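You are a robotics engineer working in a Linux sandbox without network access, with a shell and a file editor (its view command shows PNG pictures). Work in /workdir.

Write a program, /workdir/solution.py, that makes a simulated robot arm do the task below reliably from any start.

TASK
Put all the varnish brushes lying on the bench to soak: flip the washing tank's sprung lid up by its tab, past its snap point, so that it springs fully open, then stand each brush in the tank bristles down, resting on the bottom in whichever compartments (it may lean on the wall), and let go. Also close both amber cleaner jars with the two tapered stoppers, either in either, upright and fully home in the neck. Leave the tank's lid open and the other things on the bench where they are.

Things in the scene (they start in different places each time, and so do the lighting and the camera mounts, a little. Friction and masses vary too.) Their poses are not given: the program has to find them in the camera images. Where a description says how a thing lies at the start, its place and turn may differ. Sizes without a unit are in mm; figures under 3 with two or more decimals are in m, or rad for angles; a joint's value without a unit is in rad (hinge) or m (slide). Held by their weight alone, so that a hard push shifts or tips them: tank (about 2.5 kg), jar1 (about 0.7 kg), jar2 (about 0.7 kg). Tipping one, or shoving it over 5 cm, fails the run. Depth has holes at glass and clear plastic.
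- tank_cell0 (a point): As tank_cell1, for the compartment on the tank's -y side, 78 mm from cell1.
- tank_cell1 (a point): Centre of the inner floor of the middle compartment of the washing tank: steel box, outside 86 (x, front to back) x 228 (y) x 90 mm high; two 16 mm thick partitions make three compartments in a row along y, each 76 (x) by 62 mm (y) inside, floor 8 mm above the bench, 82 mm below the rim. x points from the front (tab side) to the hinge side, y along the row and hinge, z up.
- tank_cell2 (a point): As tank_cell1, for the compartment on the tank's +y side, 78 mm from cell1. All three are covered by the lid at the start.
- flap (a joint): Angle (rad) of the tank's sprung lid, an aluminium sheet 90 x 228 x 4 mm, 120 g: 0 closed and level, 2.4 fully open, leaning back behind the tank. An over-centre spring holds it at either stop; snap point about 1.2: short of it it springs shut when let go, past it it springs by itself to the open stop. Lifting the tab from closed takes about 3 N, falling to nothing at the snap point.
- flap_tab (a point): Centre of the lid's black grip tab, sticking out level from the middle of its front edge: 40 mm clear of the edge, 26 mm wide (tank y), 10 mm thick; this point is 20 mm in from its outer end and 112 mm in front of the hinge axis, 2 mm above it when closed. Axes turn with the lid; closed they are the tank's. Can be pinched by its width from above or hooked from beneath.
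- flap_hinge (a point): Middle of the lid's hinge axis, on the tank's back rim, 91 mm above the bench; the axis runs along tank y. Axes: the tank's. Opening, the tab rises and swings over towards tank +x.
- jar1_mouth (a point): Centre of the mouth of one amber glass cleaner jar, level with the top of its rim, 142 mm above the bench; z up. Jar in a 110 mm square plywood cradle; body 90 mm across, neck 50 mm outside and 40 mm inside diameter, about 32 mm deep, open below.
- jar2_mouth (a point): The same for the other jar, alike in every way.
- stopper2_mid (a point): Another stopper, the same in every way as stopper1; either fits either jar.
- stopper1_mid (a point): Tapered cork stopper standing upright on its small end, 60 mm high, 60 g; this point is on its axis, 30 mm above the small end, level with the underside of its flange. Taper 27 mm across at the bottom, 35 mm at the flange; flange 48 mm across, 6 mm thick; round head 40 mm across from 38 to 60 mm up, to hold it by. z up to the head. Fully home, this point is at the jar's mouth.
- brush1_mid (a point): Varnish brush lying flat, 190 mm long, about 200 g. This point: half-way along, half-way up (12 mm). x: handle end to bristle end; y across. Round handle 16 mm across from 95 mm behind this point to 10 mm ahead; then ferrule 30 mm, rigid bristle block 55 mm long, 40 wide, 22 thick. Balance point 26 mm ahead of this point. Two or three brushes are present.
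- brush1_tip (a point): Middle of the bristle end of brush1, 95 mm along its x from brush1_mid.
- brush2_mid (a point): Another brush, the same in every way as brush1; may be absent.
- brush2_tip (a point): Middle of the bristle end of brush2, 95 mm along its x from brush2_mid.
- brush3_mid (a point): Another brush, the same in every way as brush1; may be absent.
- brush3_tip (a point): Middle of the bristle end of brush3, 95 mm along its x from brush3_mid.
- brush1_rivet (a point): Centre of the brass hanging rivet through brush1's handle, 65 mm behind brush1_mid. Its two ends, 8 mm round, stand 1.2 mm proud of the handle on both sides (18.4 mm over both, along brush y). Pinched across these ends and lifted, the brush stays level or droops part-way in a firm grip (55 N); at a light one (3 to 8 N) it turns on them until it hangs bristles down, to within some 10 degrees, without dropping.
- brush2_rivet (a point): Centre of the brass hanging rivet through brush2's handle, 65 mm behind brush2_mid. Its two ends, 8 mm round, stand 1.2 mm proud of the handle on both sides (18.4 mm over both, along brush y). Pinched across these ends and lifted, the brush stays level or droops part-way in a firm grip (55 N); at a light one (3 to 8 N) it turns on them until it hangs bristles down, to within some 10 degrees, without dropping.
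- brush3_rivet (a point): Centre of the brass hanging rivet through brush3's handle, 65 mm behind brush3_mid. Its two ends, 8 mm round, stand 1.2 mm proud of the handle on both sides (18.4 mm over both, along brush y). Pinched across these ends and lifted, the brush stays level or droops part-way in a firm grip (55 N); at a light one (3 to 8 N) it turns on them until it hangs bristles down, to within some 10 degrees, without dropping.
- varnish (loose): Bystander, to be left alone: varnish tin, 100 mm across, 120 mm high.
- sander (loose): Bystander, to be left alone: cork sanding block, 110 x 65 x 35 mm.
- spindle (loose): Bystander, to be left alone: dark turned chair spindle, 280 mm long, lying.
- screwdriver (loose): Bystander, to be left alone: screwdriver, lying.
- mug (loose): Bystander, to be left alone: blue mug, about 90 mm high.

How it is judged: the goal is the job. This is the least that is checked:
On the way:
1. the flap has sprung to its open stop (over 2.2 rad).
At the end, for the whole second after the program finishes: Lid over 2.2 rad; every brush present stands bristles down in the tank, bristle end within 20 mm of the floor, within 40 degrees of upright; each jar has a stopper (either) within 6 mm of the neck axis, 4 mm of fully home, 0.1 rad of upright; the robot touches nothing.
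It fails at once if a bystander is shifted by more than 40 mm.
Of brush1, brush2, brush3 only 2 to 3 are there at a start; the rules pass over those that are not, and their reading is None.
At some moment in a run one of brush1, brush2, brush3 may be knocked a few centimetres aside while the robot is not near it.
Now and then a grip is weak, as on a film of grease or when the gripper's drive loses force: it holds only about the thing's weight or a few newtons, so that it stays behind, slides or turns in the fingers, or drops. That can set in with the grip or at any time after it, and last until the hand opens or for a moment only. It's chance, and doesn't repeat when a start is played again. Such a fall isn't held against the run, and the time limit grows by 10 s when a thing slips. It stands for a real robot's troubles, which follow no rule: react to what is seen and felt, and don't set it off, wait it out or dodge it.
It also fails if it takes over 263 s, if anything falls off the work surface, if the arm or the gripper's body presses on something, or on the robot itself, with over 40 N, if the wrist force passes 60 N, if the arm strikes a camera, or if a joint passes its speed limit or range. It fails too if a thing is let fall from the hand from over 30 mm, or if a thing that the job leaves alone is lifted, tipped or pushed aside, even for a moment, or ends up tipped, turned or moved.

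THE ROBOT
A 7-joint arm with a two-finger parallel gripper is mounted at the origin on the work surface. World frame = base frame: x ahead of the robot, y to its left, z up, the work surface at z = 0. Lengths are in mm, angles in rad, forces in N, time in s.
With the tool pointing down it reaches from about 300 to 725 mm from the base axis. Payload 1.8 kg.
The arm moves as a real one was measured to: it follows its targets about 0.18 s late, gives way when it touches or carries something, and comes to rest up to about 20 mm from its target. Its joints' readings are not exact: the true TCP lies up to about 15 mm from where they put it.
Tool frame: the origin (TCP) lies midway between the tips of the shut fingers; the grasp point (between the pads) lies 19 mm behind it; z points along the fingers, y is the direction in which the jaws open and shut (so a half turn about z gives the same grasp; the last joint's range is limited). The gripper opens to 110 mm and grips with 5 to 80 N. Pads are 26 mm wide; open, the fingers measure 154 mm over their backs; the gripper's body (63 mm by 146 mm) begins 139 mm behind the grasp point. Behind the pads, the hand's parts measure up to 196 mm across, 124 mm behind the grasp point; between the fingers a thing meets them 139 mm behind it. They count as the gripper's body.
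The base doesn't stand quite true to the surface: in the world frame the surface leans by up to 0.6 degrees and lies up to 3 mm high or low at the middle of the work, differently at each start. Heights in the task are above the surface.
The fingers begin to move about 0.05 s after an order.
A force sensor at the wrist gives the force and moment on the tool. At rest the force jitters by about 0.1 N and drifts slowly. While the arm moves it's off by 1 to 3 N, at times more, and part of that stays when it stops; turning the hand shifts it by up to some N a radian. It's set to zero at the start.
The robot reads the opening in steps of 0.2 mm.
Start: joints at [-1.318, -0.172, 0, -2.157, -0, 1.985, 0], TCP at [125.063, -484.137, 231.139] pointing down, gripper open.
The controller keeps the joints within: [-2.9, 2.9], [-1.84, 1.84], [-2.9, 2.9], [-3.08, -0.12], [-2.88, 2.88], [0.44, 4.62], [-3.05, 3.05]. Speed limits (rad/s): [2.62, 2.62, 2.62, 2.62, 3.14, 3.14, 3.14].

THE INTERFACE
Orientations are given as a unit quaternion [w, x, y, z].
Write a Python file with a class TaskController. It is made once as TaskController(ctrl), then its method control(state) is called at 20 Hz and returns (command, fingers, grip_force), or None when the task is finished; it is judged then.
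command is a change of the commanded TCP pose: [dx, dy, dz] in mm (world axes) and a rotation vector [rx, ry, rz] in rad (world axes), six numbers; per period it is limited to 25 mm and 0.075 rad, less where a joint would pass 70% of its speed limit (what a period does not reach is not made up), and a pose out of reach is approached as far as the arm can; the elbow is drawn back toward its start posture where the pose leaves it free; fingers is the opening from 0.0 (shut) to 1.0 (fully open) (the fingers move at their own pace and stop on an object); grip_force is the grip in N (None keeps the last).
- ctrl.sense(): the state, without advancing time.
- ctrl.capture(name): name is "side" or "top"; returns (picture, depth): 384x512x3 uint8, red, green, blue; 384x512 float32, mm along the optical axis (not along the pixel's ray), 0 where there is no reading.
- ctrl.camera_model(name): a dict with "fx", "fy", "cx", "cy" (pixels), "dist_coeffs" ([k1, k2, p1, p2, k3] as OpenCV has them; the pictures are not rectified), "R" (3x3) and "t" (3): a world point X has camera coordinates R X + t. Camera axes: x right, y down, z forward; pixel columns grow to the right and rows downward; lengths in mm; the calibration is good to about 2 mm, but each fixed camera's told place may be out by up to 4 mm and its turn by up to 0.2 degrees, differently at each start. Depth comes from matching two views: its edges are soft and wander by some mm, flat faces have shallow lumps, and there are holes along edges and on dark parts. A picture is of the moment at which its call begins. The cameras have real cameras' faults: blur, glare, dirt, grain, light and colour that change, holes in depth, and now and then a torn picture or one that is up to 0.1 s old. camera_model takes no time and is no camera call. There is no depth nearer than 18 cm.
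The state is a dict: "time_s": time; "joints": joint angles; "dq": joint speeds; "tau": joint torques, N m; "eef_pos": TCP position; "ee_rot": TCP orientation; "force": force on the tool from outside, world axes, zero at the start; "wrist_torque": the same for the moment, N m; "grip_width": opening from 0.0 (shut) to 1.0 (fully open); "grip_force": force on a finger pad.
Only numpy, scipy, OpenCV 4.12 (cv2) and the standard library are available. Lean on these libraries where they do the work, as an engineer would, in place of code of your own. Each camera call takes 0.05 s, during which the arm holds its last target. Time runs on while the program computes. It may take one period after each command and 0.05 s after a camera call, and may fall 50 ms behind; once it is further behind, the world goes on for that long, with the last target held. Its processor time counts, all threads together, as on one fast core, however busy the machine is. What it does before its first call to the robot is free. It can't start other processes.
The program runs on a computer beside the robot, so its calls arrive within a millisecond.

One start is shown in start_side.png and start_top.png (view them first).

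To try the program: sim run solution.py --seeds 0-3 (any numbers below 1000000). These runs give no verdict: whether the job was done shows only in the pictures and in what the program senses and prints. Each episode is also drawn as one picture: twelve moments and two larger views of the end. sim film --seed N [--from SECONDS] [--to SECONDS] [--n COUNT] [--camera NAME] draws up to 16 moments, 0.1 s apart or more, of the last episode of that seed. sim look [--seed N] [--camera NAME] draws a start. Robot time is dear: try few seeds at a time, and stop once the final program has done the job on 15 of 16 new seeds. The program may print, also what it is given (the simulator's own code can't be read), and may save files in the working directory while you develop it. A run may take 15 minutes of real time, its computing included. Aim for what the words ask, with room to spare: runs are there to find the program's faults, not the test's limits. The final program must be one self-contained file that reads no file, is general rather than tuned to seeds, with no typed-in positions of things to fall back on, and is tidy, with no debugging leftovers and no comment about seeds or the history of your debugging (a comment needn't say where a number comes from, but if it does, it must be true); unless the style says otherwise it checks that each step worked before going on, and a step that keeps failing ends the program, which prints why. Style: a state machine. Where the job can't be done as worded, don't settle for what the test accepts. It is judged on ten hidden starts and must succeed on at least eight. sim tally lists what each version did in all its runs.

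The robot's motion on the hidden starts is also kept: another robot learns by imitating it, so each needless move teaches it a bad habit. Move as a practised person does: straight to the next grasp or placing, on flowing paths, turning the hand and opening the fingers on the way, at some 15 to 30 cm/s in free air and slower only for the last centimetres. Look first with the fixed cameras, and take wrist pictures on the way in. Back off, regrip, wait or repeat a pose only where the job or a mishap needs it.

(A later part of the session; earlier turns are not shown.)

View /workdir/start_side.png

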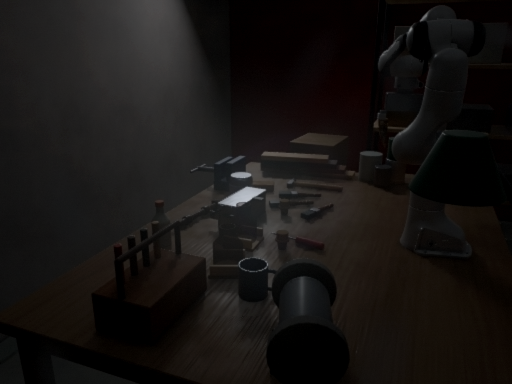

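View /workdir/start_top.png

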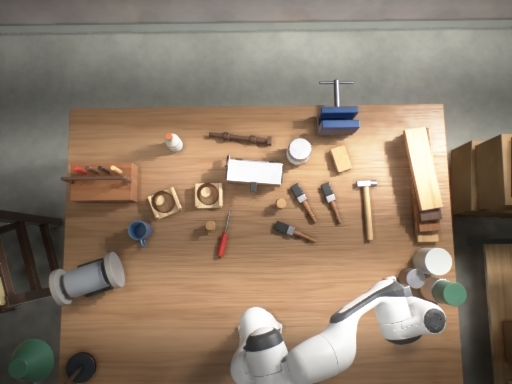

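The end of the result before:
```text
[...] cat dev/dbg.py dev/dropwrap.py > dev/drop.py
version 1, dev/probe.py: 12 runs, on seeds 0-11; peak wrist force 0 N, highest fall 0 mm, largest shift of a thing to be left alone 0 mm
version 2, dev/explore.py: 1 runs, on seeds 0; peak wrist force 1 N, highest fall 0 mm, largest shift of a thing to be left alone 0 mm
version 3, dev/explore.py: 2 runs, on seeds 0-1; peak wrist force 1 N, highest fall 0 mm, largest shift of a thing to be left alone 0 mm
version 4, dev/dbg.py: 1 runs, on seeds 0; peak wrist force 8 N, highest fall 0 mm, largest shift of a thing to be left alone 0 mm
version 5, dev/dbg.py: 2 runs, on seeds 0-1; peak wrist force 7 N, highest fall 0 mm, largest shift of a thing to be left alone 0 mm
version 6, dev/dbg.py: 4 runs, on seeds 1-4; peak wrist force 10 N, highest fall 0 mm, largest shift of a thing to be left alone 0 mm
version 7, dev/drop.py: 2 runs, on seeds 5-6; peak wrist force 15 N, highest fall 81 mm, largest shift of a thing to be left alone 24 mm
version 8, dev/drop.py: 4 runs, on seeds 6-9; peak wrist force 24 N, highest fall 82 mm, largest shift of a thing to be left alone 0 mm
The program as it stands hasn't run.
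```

```bash
cd /workdir && sed -n 295,560p dev/part3.py
```

```bash
cd /workdir && sed -n 315,358p dev/part1.py; cat dev/tops2.py dev/tank.py dev/logwrap.py; ls pics data | head -100
```

```text
            if self.hold:
                self.hold.check(arm)
            if self.pending_check and np.linalg.norm(arm.position - self.pending_check[0]) > 70:
                self.make_pending_check()
            elif watch:
                watch()
            yield

    def make_pending_check(self):
        (_, test, complaint), self.pending_check = self.pending_check, None
        self.next_picture = self.now + 0.3
        if not any(test(self.look_from_side(1)) for _ in range(3)):
            raise Mishap(complaint)

    def wait(self, seconds):
        end = self.now + seconds - 1e-3
        while self.now < end:
            yield

    def settle(self, tolerance, watch=None):
        """Lets the hand come to rest on its goal."""
        arm = self.arm
        yield from self.follow(watch, lambda: arm.arrived)
        end = self.now + 1.0
        yield from self.follow(watch, lambda: self.now > end or np.linalg.norm(arm.position - arm.lead[:3]) < tolerance)

    def feel_down(self, z, speed, limit, watch=None):
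        """Goes on down to a height, or until the hand meets a force; returns whether it did."""
        arm = self.arm
        arm.go([raised(arm.goal, z - arm.goal[2])], speed)
        yield from self.follow(watch, lambda: arm.arrived or arm.force[2] > limit)
        touched = arm.force[2] > limit
        if touched:
            arm.halt()
        return touched

    def approach(self, grasp, opening, watch=None):
        """Takes the open hand to just above a grasp, finding the hand in the side camera on the way in."""
        arm = self.arm
        opening_from = arm.position.copy()
        self.head_for(raised(grasp, 28))

        def on_the_way():
            if np.linalg.norm(arm.position - opening_from) > 40 or not arm.waypoints:
                arm.opening = opening
            if np.linalg.norm(arm.position - grasp[:3]) < 170:
                self.watch_hand()
            if watch:
                watch()

        yield from self.follow(on_the_way)
        arm.opening = opening
        arm.zero_force()

    def reach_in(self, grasp, opening):
        yield from self.approach(grasp, opening)
        if not (yield from self.feel_down(grasp[2], SLOW, 5.0, self.watch_hand)):
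            yield from self.settle(2.5)
        elif self.arm.position[2] > grasp[2] + 8:
            raise Mishap("the fingers came down on something")

    def close_fingers(self, force):
        """Shuts the fingers without a slap, until they stop."""
        arm = self.arm
        arm.grip, widths, end = force, deque([np.inf] * 3, maxlen=3), self.now + 1.5
        while (arm.opening > max(arm.width - 12, 0) or max(widths) - min(widths) > 0.3) and self.now < end:
            arm.opening = max(arm.opening - 7, 0)
            widths.append(arm.width)
            yield
        arm.opening = 0.0

    def open_fingers(self, opening):
        self.hold, self.arm.opening = None, min(opening, JAW_SPAN)
        end = self.now + 0.6
        while self.arm.width < self.arm.opening - 10 and self.now < end:
            yield

    def carry_to(self, goal, hang, see_load, sightings):
        """Carries the held thing to goal(), watching it on the way in, and higher if it slides in the fingers."""
        arm, hold = self.arm, self.hold

        def watch():
            if np.linalg.norm(arm.position - goal()[:3]) < 110 + 1.2 * hang:
                self.watch_hand(see_load)

        self.head_for(goal(), hang)
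        yield from self.follow(watch, lambda: hold.slipped or not arm.waypoints and arm.pace < 90)
        if hold.slipped:
            self.say(f"the {hold.name} slid in the fingers")
            arm.waypoints.clear()
            self.head_for(raised(goal(), SLIP_ALLOWANCE), hang + SLIP_ALLOWANCE)
            yield from self.follow(until=lambda: arm.arrived)
            yield from self.study_load(see_load, sightings)

    def study_load(self, see_load, sightings):
        """Measures afresh, at rest, how the held thing sits."""
        sightings.clear()
        for _ in range(3):
            self.next_picture = 0.0
            self.watch_hand(see_load)
            yield

    # ------------------------------------------------------------ states

    def survey(self):
        for count in (4, 8, 12):
            view = self.look_down(count)
            self.tank, self.jars = view.tank(), view.jars()
            self.stoppers, self.brushes = view.stoppers()[:2], view.brushes()[:3]
            seen = (f"{int(self.tank is not None)} tank, {len(self.jars)} jars, "
                    f"{len(self.stoppers)} stoppers, {len(self.brushes)} brushes")
            if self.tank is not None and len(self.jars) == len(self.stoppers) == 2 and len(self.brushes) >= 2:
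                break
            yield
        else:
            self.say(f"giving up: found {seen}")
            return None
        self.say(f"found {seen}")
        self.bench, self.brush_count = view.bench, len(self.brushes)
        self.remember(view)
        self.fixtures = np.where(self.known_things(view), 0, view.height)
        depth = self.look_from_side(3)
        self.register_cameras(view, depth)
        self.find_hand(self.arm.state, depth)
        return self.next_job()

    def register_cameras(self, view, depth):
        """Ties the two cameras together by the bench, the jars and the stoppers."""
        calibration, cluttered = self.calibration, ndimage.maximum_filter(self.obstacles.heights, 7) > 0
        for camera, cloud in ((self.top, self.top.cloud(view.depth)), (self.side, self.side.cloud(depth))):
            points = cloud[::2, ::2].reshape(-1, 3)
            points = points[(abs(points[:, 2]) < 25) & (abs(points[:, 0] - 450) < 250) & (abs(points[:, 1]) < 500)]
            points = points[~cluttered[self.obstacles.cells(points)]]
            patches = (points[:, 0] // 170) * 100 + points[:, 1] // 250
            for patch in np.unique(patches):
                if np.sum(patches == patch) > 25:
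                    calibration.saw_bench(camera, np.median(points[patches == patch], 0))
        for jar, other in (self.jars, self.jars[::-1]):
            shift = locate_jar(self.side, depth, jar, other)
            if shift is not None:
                calibration.saw_thing(np.r_[jar, 120], shift, [1.0, 1.3, 1e3])
        for mid, _ in self.stoppers:
            shift = locate(self.side, depth, [s + mid - STOPPER_SHANK * UP for s in STOPPER_SOLIDS], self.glass)
            if shift is not None:
                calibration.saw_thing(mid, shift, [3.0, 3.5, 5.0])

    def tab_path(self):
        """Where the TCP goes to swing the tab from shut to past the snap point."""
        return [self.lid_points(angle, [TAB_RADIUS], [0])[0] - 9 * UP for angle in np.linspace(0, LID_RELEASE, 16)]

    def reach_tab(self):
        tab = self.tab_path()[0]
        yield from self.reach_in(np.r_[tab, self.nearest_yaw(self.tank[2], tab), 0], 60)
        return self.lift_lid

    def lift_lid(self):
        """Pinches the tab by its width, lets it turn between the pads on its way up, and lets go past the snap."""
        arm = self.arm
        arc, hinge, yaw = self.tab_path(), self.tank_point([HINGE_X, 0, HINGE_Z - 9]), arm.goal[3]
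        jaw_axis = heading(yaw + np.pi / 2)
        arm.zero_force()
        arm.give = jaw_axis[None]
        yield from self.close_fingers(TAB_GRIP)
        if abs(arm.width - TAB_WIDTH) > 4:
            raise Mishap(f"missed the tab (jaws at {arm.width:.1f} mm)")
        self.hold = Hold("tab", TAB_WIDTH - 8, arm, self.lift_lid)
        self.calibration.touched(arm.state["joints"], arm.state["eef_pos"], jaw_axis, arc[0], 1.3)

        def ride_the_arc():
            radial = arm.position - hinge
            radial -= radial @ jaw_axis * jaw_axis
            arm.give = np.array([jaw_axis, radial / np.linalg.norm(radial)])

        arm.go([np.r_[point, yaw, 0] for point in arc], GENTLE)
        yield from self.follow(ride_the_arc, lambda: arm.arrived)
        arm.stiffen()
        yield from self.open_fingers(62)
        if not any(self.sees_lid_open(self.look_from_side(1)) for _ in range(14)):
            raise Mishap("the lid did not spring open")
        self.say("lid open")
        self.lid_open = True
        self.mark_known_obstacles()
        return self.next_job()

    def sighting_yaw(self, point):
        """With the jaws along its line of sight, the side camera sees best how a thing sits between them."""
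        across = self.side.sight_axes(point)[0]
        return self.nearest_yaw(np.arctan2(across[1], across[0]), point)

    def stopper_grasp(self, stopper, others):
        """A pose to take a stopper by its head: from above if it stands, leaning over the head if it lies."""
        mid, axis = stopper
        if axis[2] > 0.9:
            yaws = sorted(self.sighting_yaw(mid) + np.linspace(-1.5, 1.5, 11), key=lambda y: abs(y - self.arm.goal[3]))
            return best_of([np.r_[mid + 11 * UP, yaw, 0] for yaw in yaws], lambda g: others.clearance(g, 66), 12)
        towards_end = np.arctan2(-axis[1], -axis[0])
        grasps = []
        for lean in (0.75, 0.55, 0.95, 0.35, 0.15):
            tcp = mid + 20 * axis + 6 * attitude(towards_end, lean).apply(UP)
            turns = sorted(range(-2, 3), key=lambda k: abs(towards_end + k * np.pi - self.arm.goal[3]))[:2]
            grasps += [np.r_[tcp, towards_end + k * np.pi, lean * (-1) ** k] for k in turns]
        grasp = best_of(grasps, lambda g: others.clearance(g, 66) if self.effort(g) < np.inf else -np.inf, 6)
        if self.effort(grasp) == np.inf:
            raise Mishap("the fallen stopper is out of reach")
        return grasp

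    def around_stopper(self, stopper):
        return self.obstacles.without(stopper.mid - 18 * stopper.axis, stopper.mid + 18 * stopper.axis, 34)

    def reach_stopper(self):
        self.target = min(self.stoppers, key=lambda s: np.linalg.norm(s.mid - self.arm.position))
        yield from self.reach_in(self.stopper_grasp(self.target, self.around_stopper(self.target)), 66)
        return self.take_stopper

    def take_stopper(self):
        arm = self.arm
        (mid, axis), grasp = self.target, arm.goal
        yield from self.close_fingers(STOPPER_GRIP)
        if abs(arm.width - STOPPER_HEAD - 3) > 8:
            raise Mishap(f"missed the stopper (jaws at {arm.width:.1f} mm)")

        def put_back():
            self.head_for(raised(grasp, 30), 60)
            yield from self.settle(4.0)
            arm.zero_force()
            yield from self.feel_down(grasp[2] - 8, FEEL, 4.0)

        self.hold = Hold("stopper", STOPPER_HEAD - 16, arm, self.take_stopper, put_back)
        self.stoppers = [s for s in self.stoppers if s is not self.target]
        self.obstacles = self.around_stopper(self.target)
        self.mark_known_obstacles()
        to_tool = arm.rotation.inv()
        self.load = to_tool.apply(mid - STOPPER_SHANK * axis - arm.position) * (1, 0, 1)    # the small end
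        down = attitude(*grasp[3:]).inv().apply(-axis)
        self.load_tilt = np.arctan2(down[0], down[2])
        return self.seat_stopper

    def seat_stopper(self):
        """Lowers the stopper into the neck, giving way sideways, until the flange is felt to land on the rim."""
        arm = self.arm
        jar = max(set(range(2)) - self.closed_jars, key=lambda j: np.linalg.norm(self.jars[j] - arm.position[:2]))
        mouth = np.r_[self.jars[jar], JAR_MOUTH]
        sight = self.side.sight_axes(mouth)
        tilt, as_picked, sightings = -self.load_tilt, self.load.copy(), deque(maxlen=3)

        def end_at(point, yaw):
            return np.r_[point - attitude(yaw, tilt).apply(self.load), yaw, tilt]

        def room_and_ease(yaw):
            pose = end_at(mouth - STOPPER_SHANK * UP, yaw)
            return self.obstacles.without(mouth, mouth, 32).clearance(pose, 66) - 3 * self.effort(pose, hang=50)

        yaw = self.sighting_yaw(mouth)
        if abs(tilt) > 0.1:
            yaw = max(arm.goal[3] + np.linspace(-3, 3, 13), key=room_and_ease)

        def see_stopper(depth, tcp, rotation):
            frame = rotation * Rotation.from_euler("y", self.load_tilt + np.pi)
            solids = [frame.apply(s) + tcp + rotation.apply(self.load) for s in STOPPER_SOLIDS]
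            fingers = [rotation.apply(s) + tcp for s in hand_solids(arm.width)]
            shift = locate(self.side, depth, solids, fingers + self.glass, search=10, slack=28.0)
            if shift is not None:
                sightings.append(self.load + rotation.inv().apply(sight[:2].T @ sight[:2] @ shift) * (1, 0, 1))
                change = np.median(sightings, 0) - as_picked
                self.load = as_picked + change * (1.0 if np.linalg.norm(change) > 6 else 0.6)
            self.say(f"DBG stopper {None if shift is None else (sight @ shift).round(1)} load {self.load.round(1)} v {arm.pace:.0f}")
```

```text
        half = relief.kernels.shape[1] // 2
        scores = fftconvolve(plan[None], relief.kernels, axes=(1, 2))[:, half:-half, half:-half]
        best = scores.max(0) * allowed
        found = []
        while len(found) < count and best.max() > 0.3:
            i, j = np.unravel_index(best.argmax(), best.shape)
            found.append(np.r_[GRID[i, j], relief.angles[scores[:, i, j].argmax()]])
            cv2.circle(best, (int(j), int(i)), 8, 0, -1)
        return found

    def fit(self, relief, pose):
        """Refines a pose; also gives the mean misfit in mm and the share of the thing that is in view."""
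        window = self.camera.window(lathe((relief.level, relief.radius)) + np.r_[pose[:2], 0], 3)
        xy, height = self.camera.on_level(relief.level, window), self.height[window]
        hidden = ndimage.binary_dilation(height > 1.4 * relief.top + 15, iterations=2) | np.isnan(height)
        distance = relief.at(relief.distance, (xy - pose[:2]) @ turn(pose[2]))
        use = (distance < relief.BORDER) & ~hidden
        in_view = (use & (distance < 1)).sum() / max((distance < 1).sum(), 1)
        if in_view < 0.3:
            return pose, np.inf, in_view
        xy, height = xy[use], height[use]
        fit = least_squares(lambda p: relief.at(relief.height, (xy - p[:2]) @ turn(p[2])) + p[3] - height,
                            np.r_[pose, 0], loss="soft_l1", f_scale=4, x_scale=[1, 1, 0.01, 1], max_nfev=10)
        # A neighbour that rises beside the thing says little against it.
        misfit = np.where(distance[use] > 4, np.maximum(fit.fun, -0.25 * relief.top), fit.fun)
        return fit.x[:3], abs(misfit).mean() + max(abs(fit.x[3]) - 6, 0), in_view

    def snap(self, relief, pose):
        """Nudges a pose onto the colour edges, which do not wander as the depth's do."""
        centre = np.r_[pose[:2], 0]
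        points = place(relief.edge_points, centre, pose[2])
        normals = place(relief.edge_normals, 0, pose[2])
        steps = np.arange(-8, 8.1, 0.5)
        uv = self.camera.project(points[:, None] + steps[:, None] * normals[:, None])
        profiles = np.dstack([sample(self.colour[..., c], uv) for c in range(3)])
        contrast = ndimage.gaussian_filter1d(profiles, 3, axis=1, order=1)
        contrast = np.linalg.norm(contrast, axis=2)
        contrast /= contrast.max(1, keepdims=True) + np.median(contrast.max(1)) + 1e-6
        arm = points.mean(0)
        rates = np.c_[normals[:, :2], np.cross(points - arm, normals)[:, 2] / 100]
        rows = np.arange(len(points))

        def cost(move):
            return 0.003 * move @ move - sample(contrast, np.c_[(rates @ move + 8) * 2, rows]).mean()
from cm import *
import sys;sys.path.insert(0,'.')
import solution as S
key=sys.argv[1];ts=[float(x) for x in sys.argv[2:]];r=L('data/r%s.pkl'%key);top=S.Camera(r['m']['top']);C=[c for c in L('data/c%s.pkl'%key) if c[0]=='top']
ims=[];b=S.TopView(top,[(c[2],c[3]/16.) for c in C[:4]]).bench
for t in ts:
    c=min(C,key=lambda c:abs(c[1]['time_s']-t));cs=[x for x in C if abs(x[1]['time_s']-c[1]['time_s'])<.3]
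    v=S.TopView(top,[(x[2],x[3]/16.) for x in cs],b)
    im=cv2.resize((255*(v.colour/np.percentile(v.colour[130:280,130:350],99)).clip(0,1)).astype(np.uint8)[...,::-1],None,fx=4,fy=4,interpolation=2)
    h=cv2.resize(col(np.nan_to_num(v.height),np.isfinite(v.height),-5,70),None,fx=4,fy=4,interpolation=0)
    for s in v.stoppers(True):
        print(t,s)
        for y in (im,h):cv2.arrowedLine(y,*[tuple(((top.project(s.mid+k*s.axis)+.5)*4).astype(int).tolist()) for k in (-30,30)],(0,255,0))
    ims.append(np.vstack([y[600:1100,600:1200] for y in (im,h)]))
cv2.imwrite('pics/a.png',np.hstack(ims))
from cm import *
import sys;sys.path.insert(0,'.')
import solution as S
key=sys.argv[1];r=L('data/r%s.pkl'%key);top=S.Camera(r['m']['top']);side=S.Camera(r['m']['side']);CC=L('data/c%s.pkl'%key);ims=[]
for t in map(float,sys.argv[2:]):
    C=[c for c in CC if c[0]=='top'];c=min(C,key=lambda c:abs(c[1]['time_s']-t));cs=[x for x in C if abs(x[1]['time_s']-c[1]['time_s'])<.3]
    v=S.TopView(top,[(x[2],x[3]/16.) for x in cs],np.zeros((384,512)));u,w=top.project(np.r_[r['tank'][:2],100]).astype(int);sl=np.s_[w-30:w+30,u-40:u+40]
    a=cv2.resize((255*(v.colour[sl]/np.percentile(v.colour[sl],99)).clip(0,1)).astype(np.uint8)[...,::-1],None,fx=6,fy=6,interpolation=2)
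    b=cv2.resize(col(np.nan_to_num(v.height),np.isfinite(v.height),0,220)[sl],None,fx=6,fy=6,interpolation=0)
    c2=min([c for c in CC if c[0]=='side'],key=lambda c:abs(c[1]['time_s']-t));u,w=side.project(np.r_[r['tank'][:2],130]).astype(int);d=c2[3]/16.;d0=side.depth_of(np.r_[r['tank'][:2],130])
    e=cv2.resize(col(d,d>0,d0-160,d0+160)[w-40:w+30,u-40:u+40],None,fx=6,fy=6,interpolation=0);print(c[1]['time_s'],c2[1]['time_s'])
    ims.append(np.vstack([a,b,e]))
cv2.imwrite('pics/a.png',np.hstack(ims))


import pickle as _pk
_Base = TaskController
class _Ctrl:
    def __init__(s, c, o): s.c, s.o = c, o
    def sense(s): return s.c.sense()
    def camera_model(s, n): return s.c.camera_model(n)
    def capture(s, n):
        st = s.c.sense(); r = s.c.capture(n)
        s.o.caps.append((n, st, r[0] if n == 'top' else None, (r[1]*16).clip(0,65535).astype(np.uint16)))
        return r
class TaskController(_Base):
    def __init__(s, ctrl):
        s.caps, s.log, s.msgs, s.hands = [], [], [], []
        _Base.__init__(s, _Ctrl(ctrl, s))
        s.key = '%d_%d' % (abs(ctrl.camera_model('top')['t'][0])*10, ctrl.camera_model('top')['t'][1]*10)
        print('key', s.key)
        cal = s.calibration; old = cal.saw_hand; old2 = cal.touched
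        def saw(j, p, sh, sg):
            s.hands.append((s.arm.state['time_s'], p, cal.side.sight_axes(p) @ (sh - cal.hand_in_side(j, p) @ cal.errors), s.arm.velocity)); old(j, p, sh, sg)
        def tch(j, tcp, d, p, sg):
            print('   touch surprise %.1f' % (d @ (p - tcp - cal.hand_in_scene(j, tcp) @ cal.errors)), d.round(1)); old2(j, tcp, d, p, sg)
        cal.saw_hand = saw; cal.touched = tch
    def control(s, st):
        try:
            r = _Base.control(s, st)
        except Exception:
            import traceback; traceback.print_exc(); r = None
        a = s.arm
        s.log.append(dict(st=st, ref=a.references[-1], pos=a.position, trim=a.trim.copy(), off=a.offset.copy(), f=a.force, op=a.opening, grip=a.grip, sent=a.sent_position, sentr=a.sent_rotation.as_quat(), lead=a.lead))
        if r is None:
            m = {n: s.ctrl.camera_model(n) for n in ('top', 'side')}
            _pk.dump(dict(log=s.log, hands=s.hands, m=m, tank=s.tank, jars=s.jars, err=s.calibration.errors), open('/workdir/data/r%s.pkl' % s.key, 'wb'))
            caps = s.caps if len(s.caps) < 95 else [c for c in s.caps if c[0] == 'top'][:45] + [c for c in s.caps if c[0] == 'side'][-45:]
            _pk.dump(caps, open('/workdir/data/c%s.pkl' % s.key, 'wb'))
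        return r
data:
c170_6000.pkl
c203_5973.pkl
c21_6047.pkl
c239_6028.pkl
c246_5893.pkl
c258_5800.pkl
c349_6060.pkl
c39_6035.pkl
c400_5975.pkl
c79_5975.pkl
dyn.03.npy
dyn.035.npy
dyn.04.npy
dyn.05.npy
dyn.npy
e000.pkl
e001.pkl
p000.pkl
p001.pkl
p002.pkl
p003.pkl
p004.pkl
p005.pkl
p006.pkl
p007.pkl
p008.pkl
p009.pkl
p010.pkl
p011.pkl
r170_6000.pkl
r203_5973.pkl
r21_6047.pkl
r239_6028.pkl
r246_5893.pkl
r258_5800.pkl
r349_6060.pkl
r39_6035.pkl
r400_5975.pkl
r79_5975.pkl
s001_0.pkl
s001_1.pkl
s001_2.pkl
s001_3.pkl
s001_4.pkl
s001_5.pkl
s001_6.pkl
s001_7.pkl
s001_8.pkl

pics:
a.png
b.png
film_13_0.png
film_15_0.png
film_15_1.png
film_16_0.png
film_18_0.png
film_18_1.png
film_22_1.png
film_22_2.png
film_22_3.png
film_22_4.png
film_24_5.png
film_24_6.png
film_28_6.png
film_28_7.png
film_28_8.png
film_28_9.png
look_2.png
part_0_1.png
```

View /workdir/pics/film_28_7.png

View /workdir/pics/film_28_8.png

View /workdir/pics/film_28_9.png

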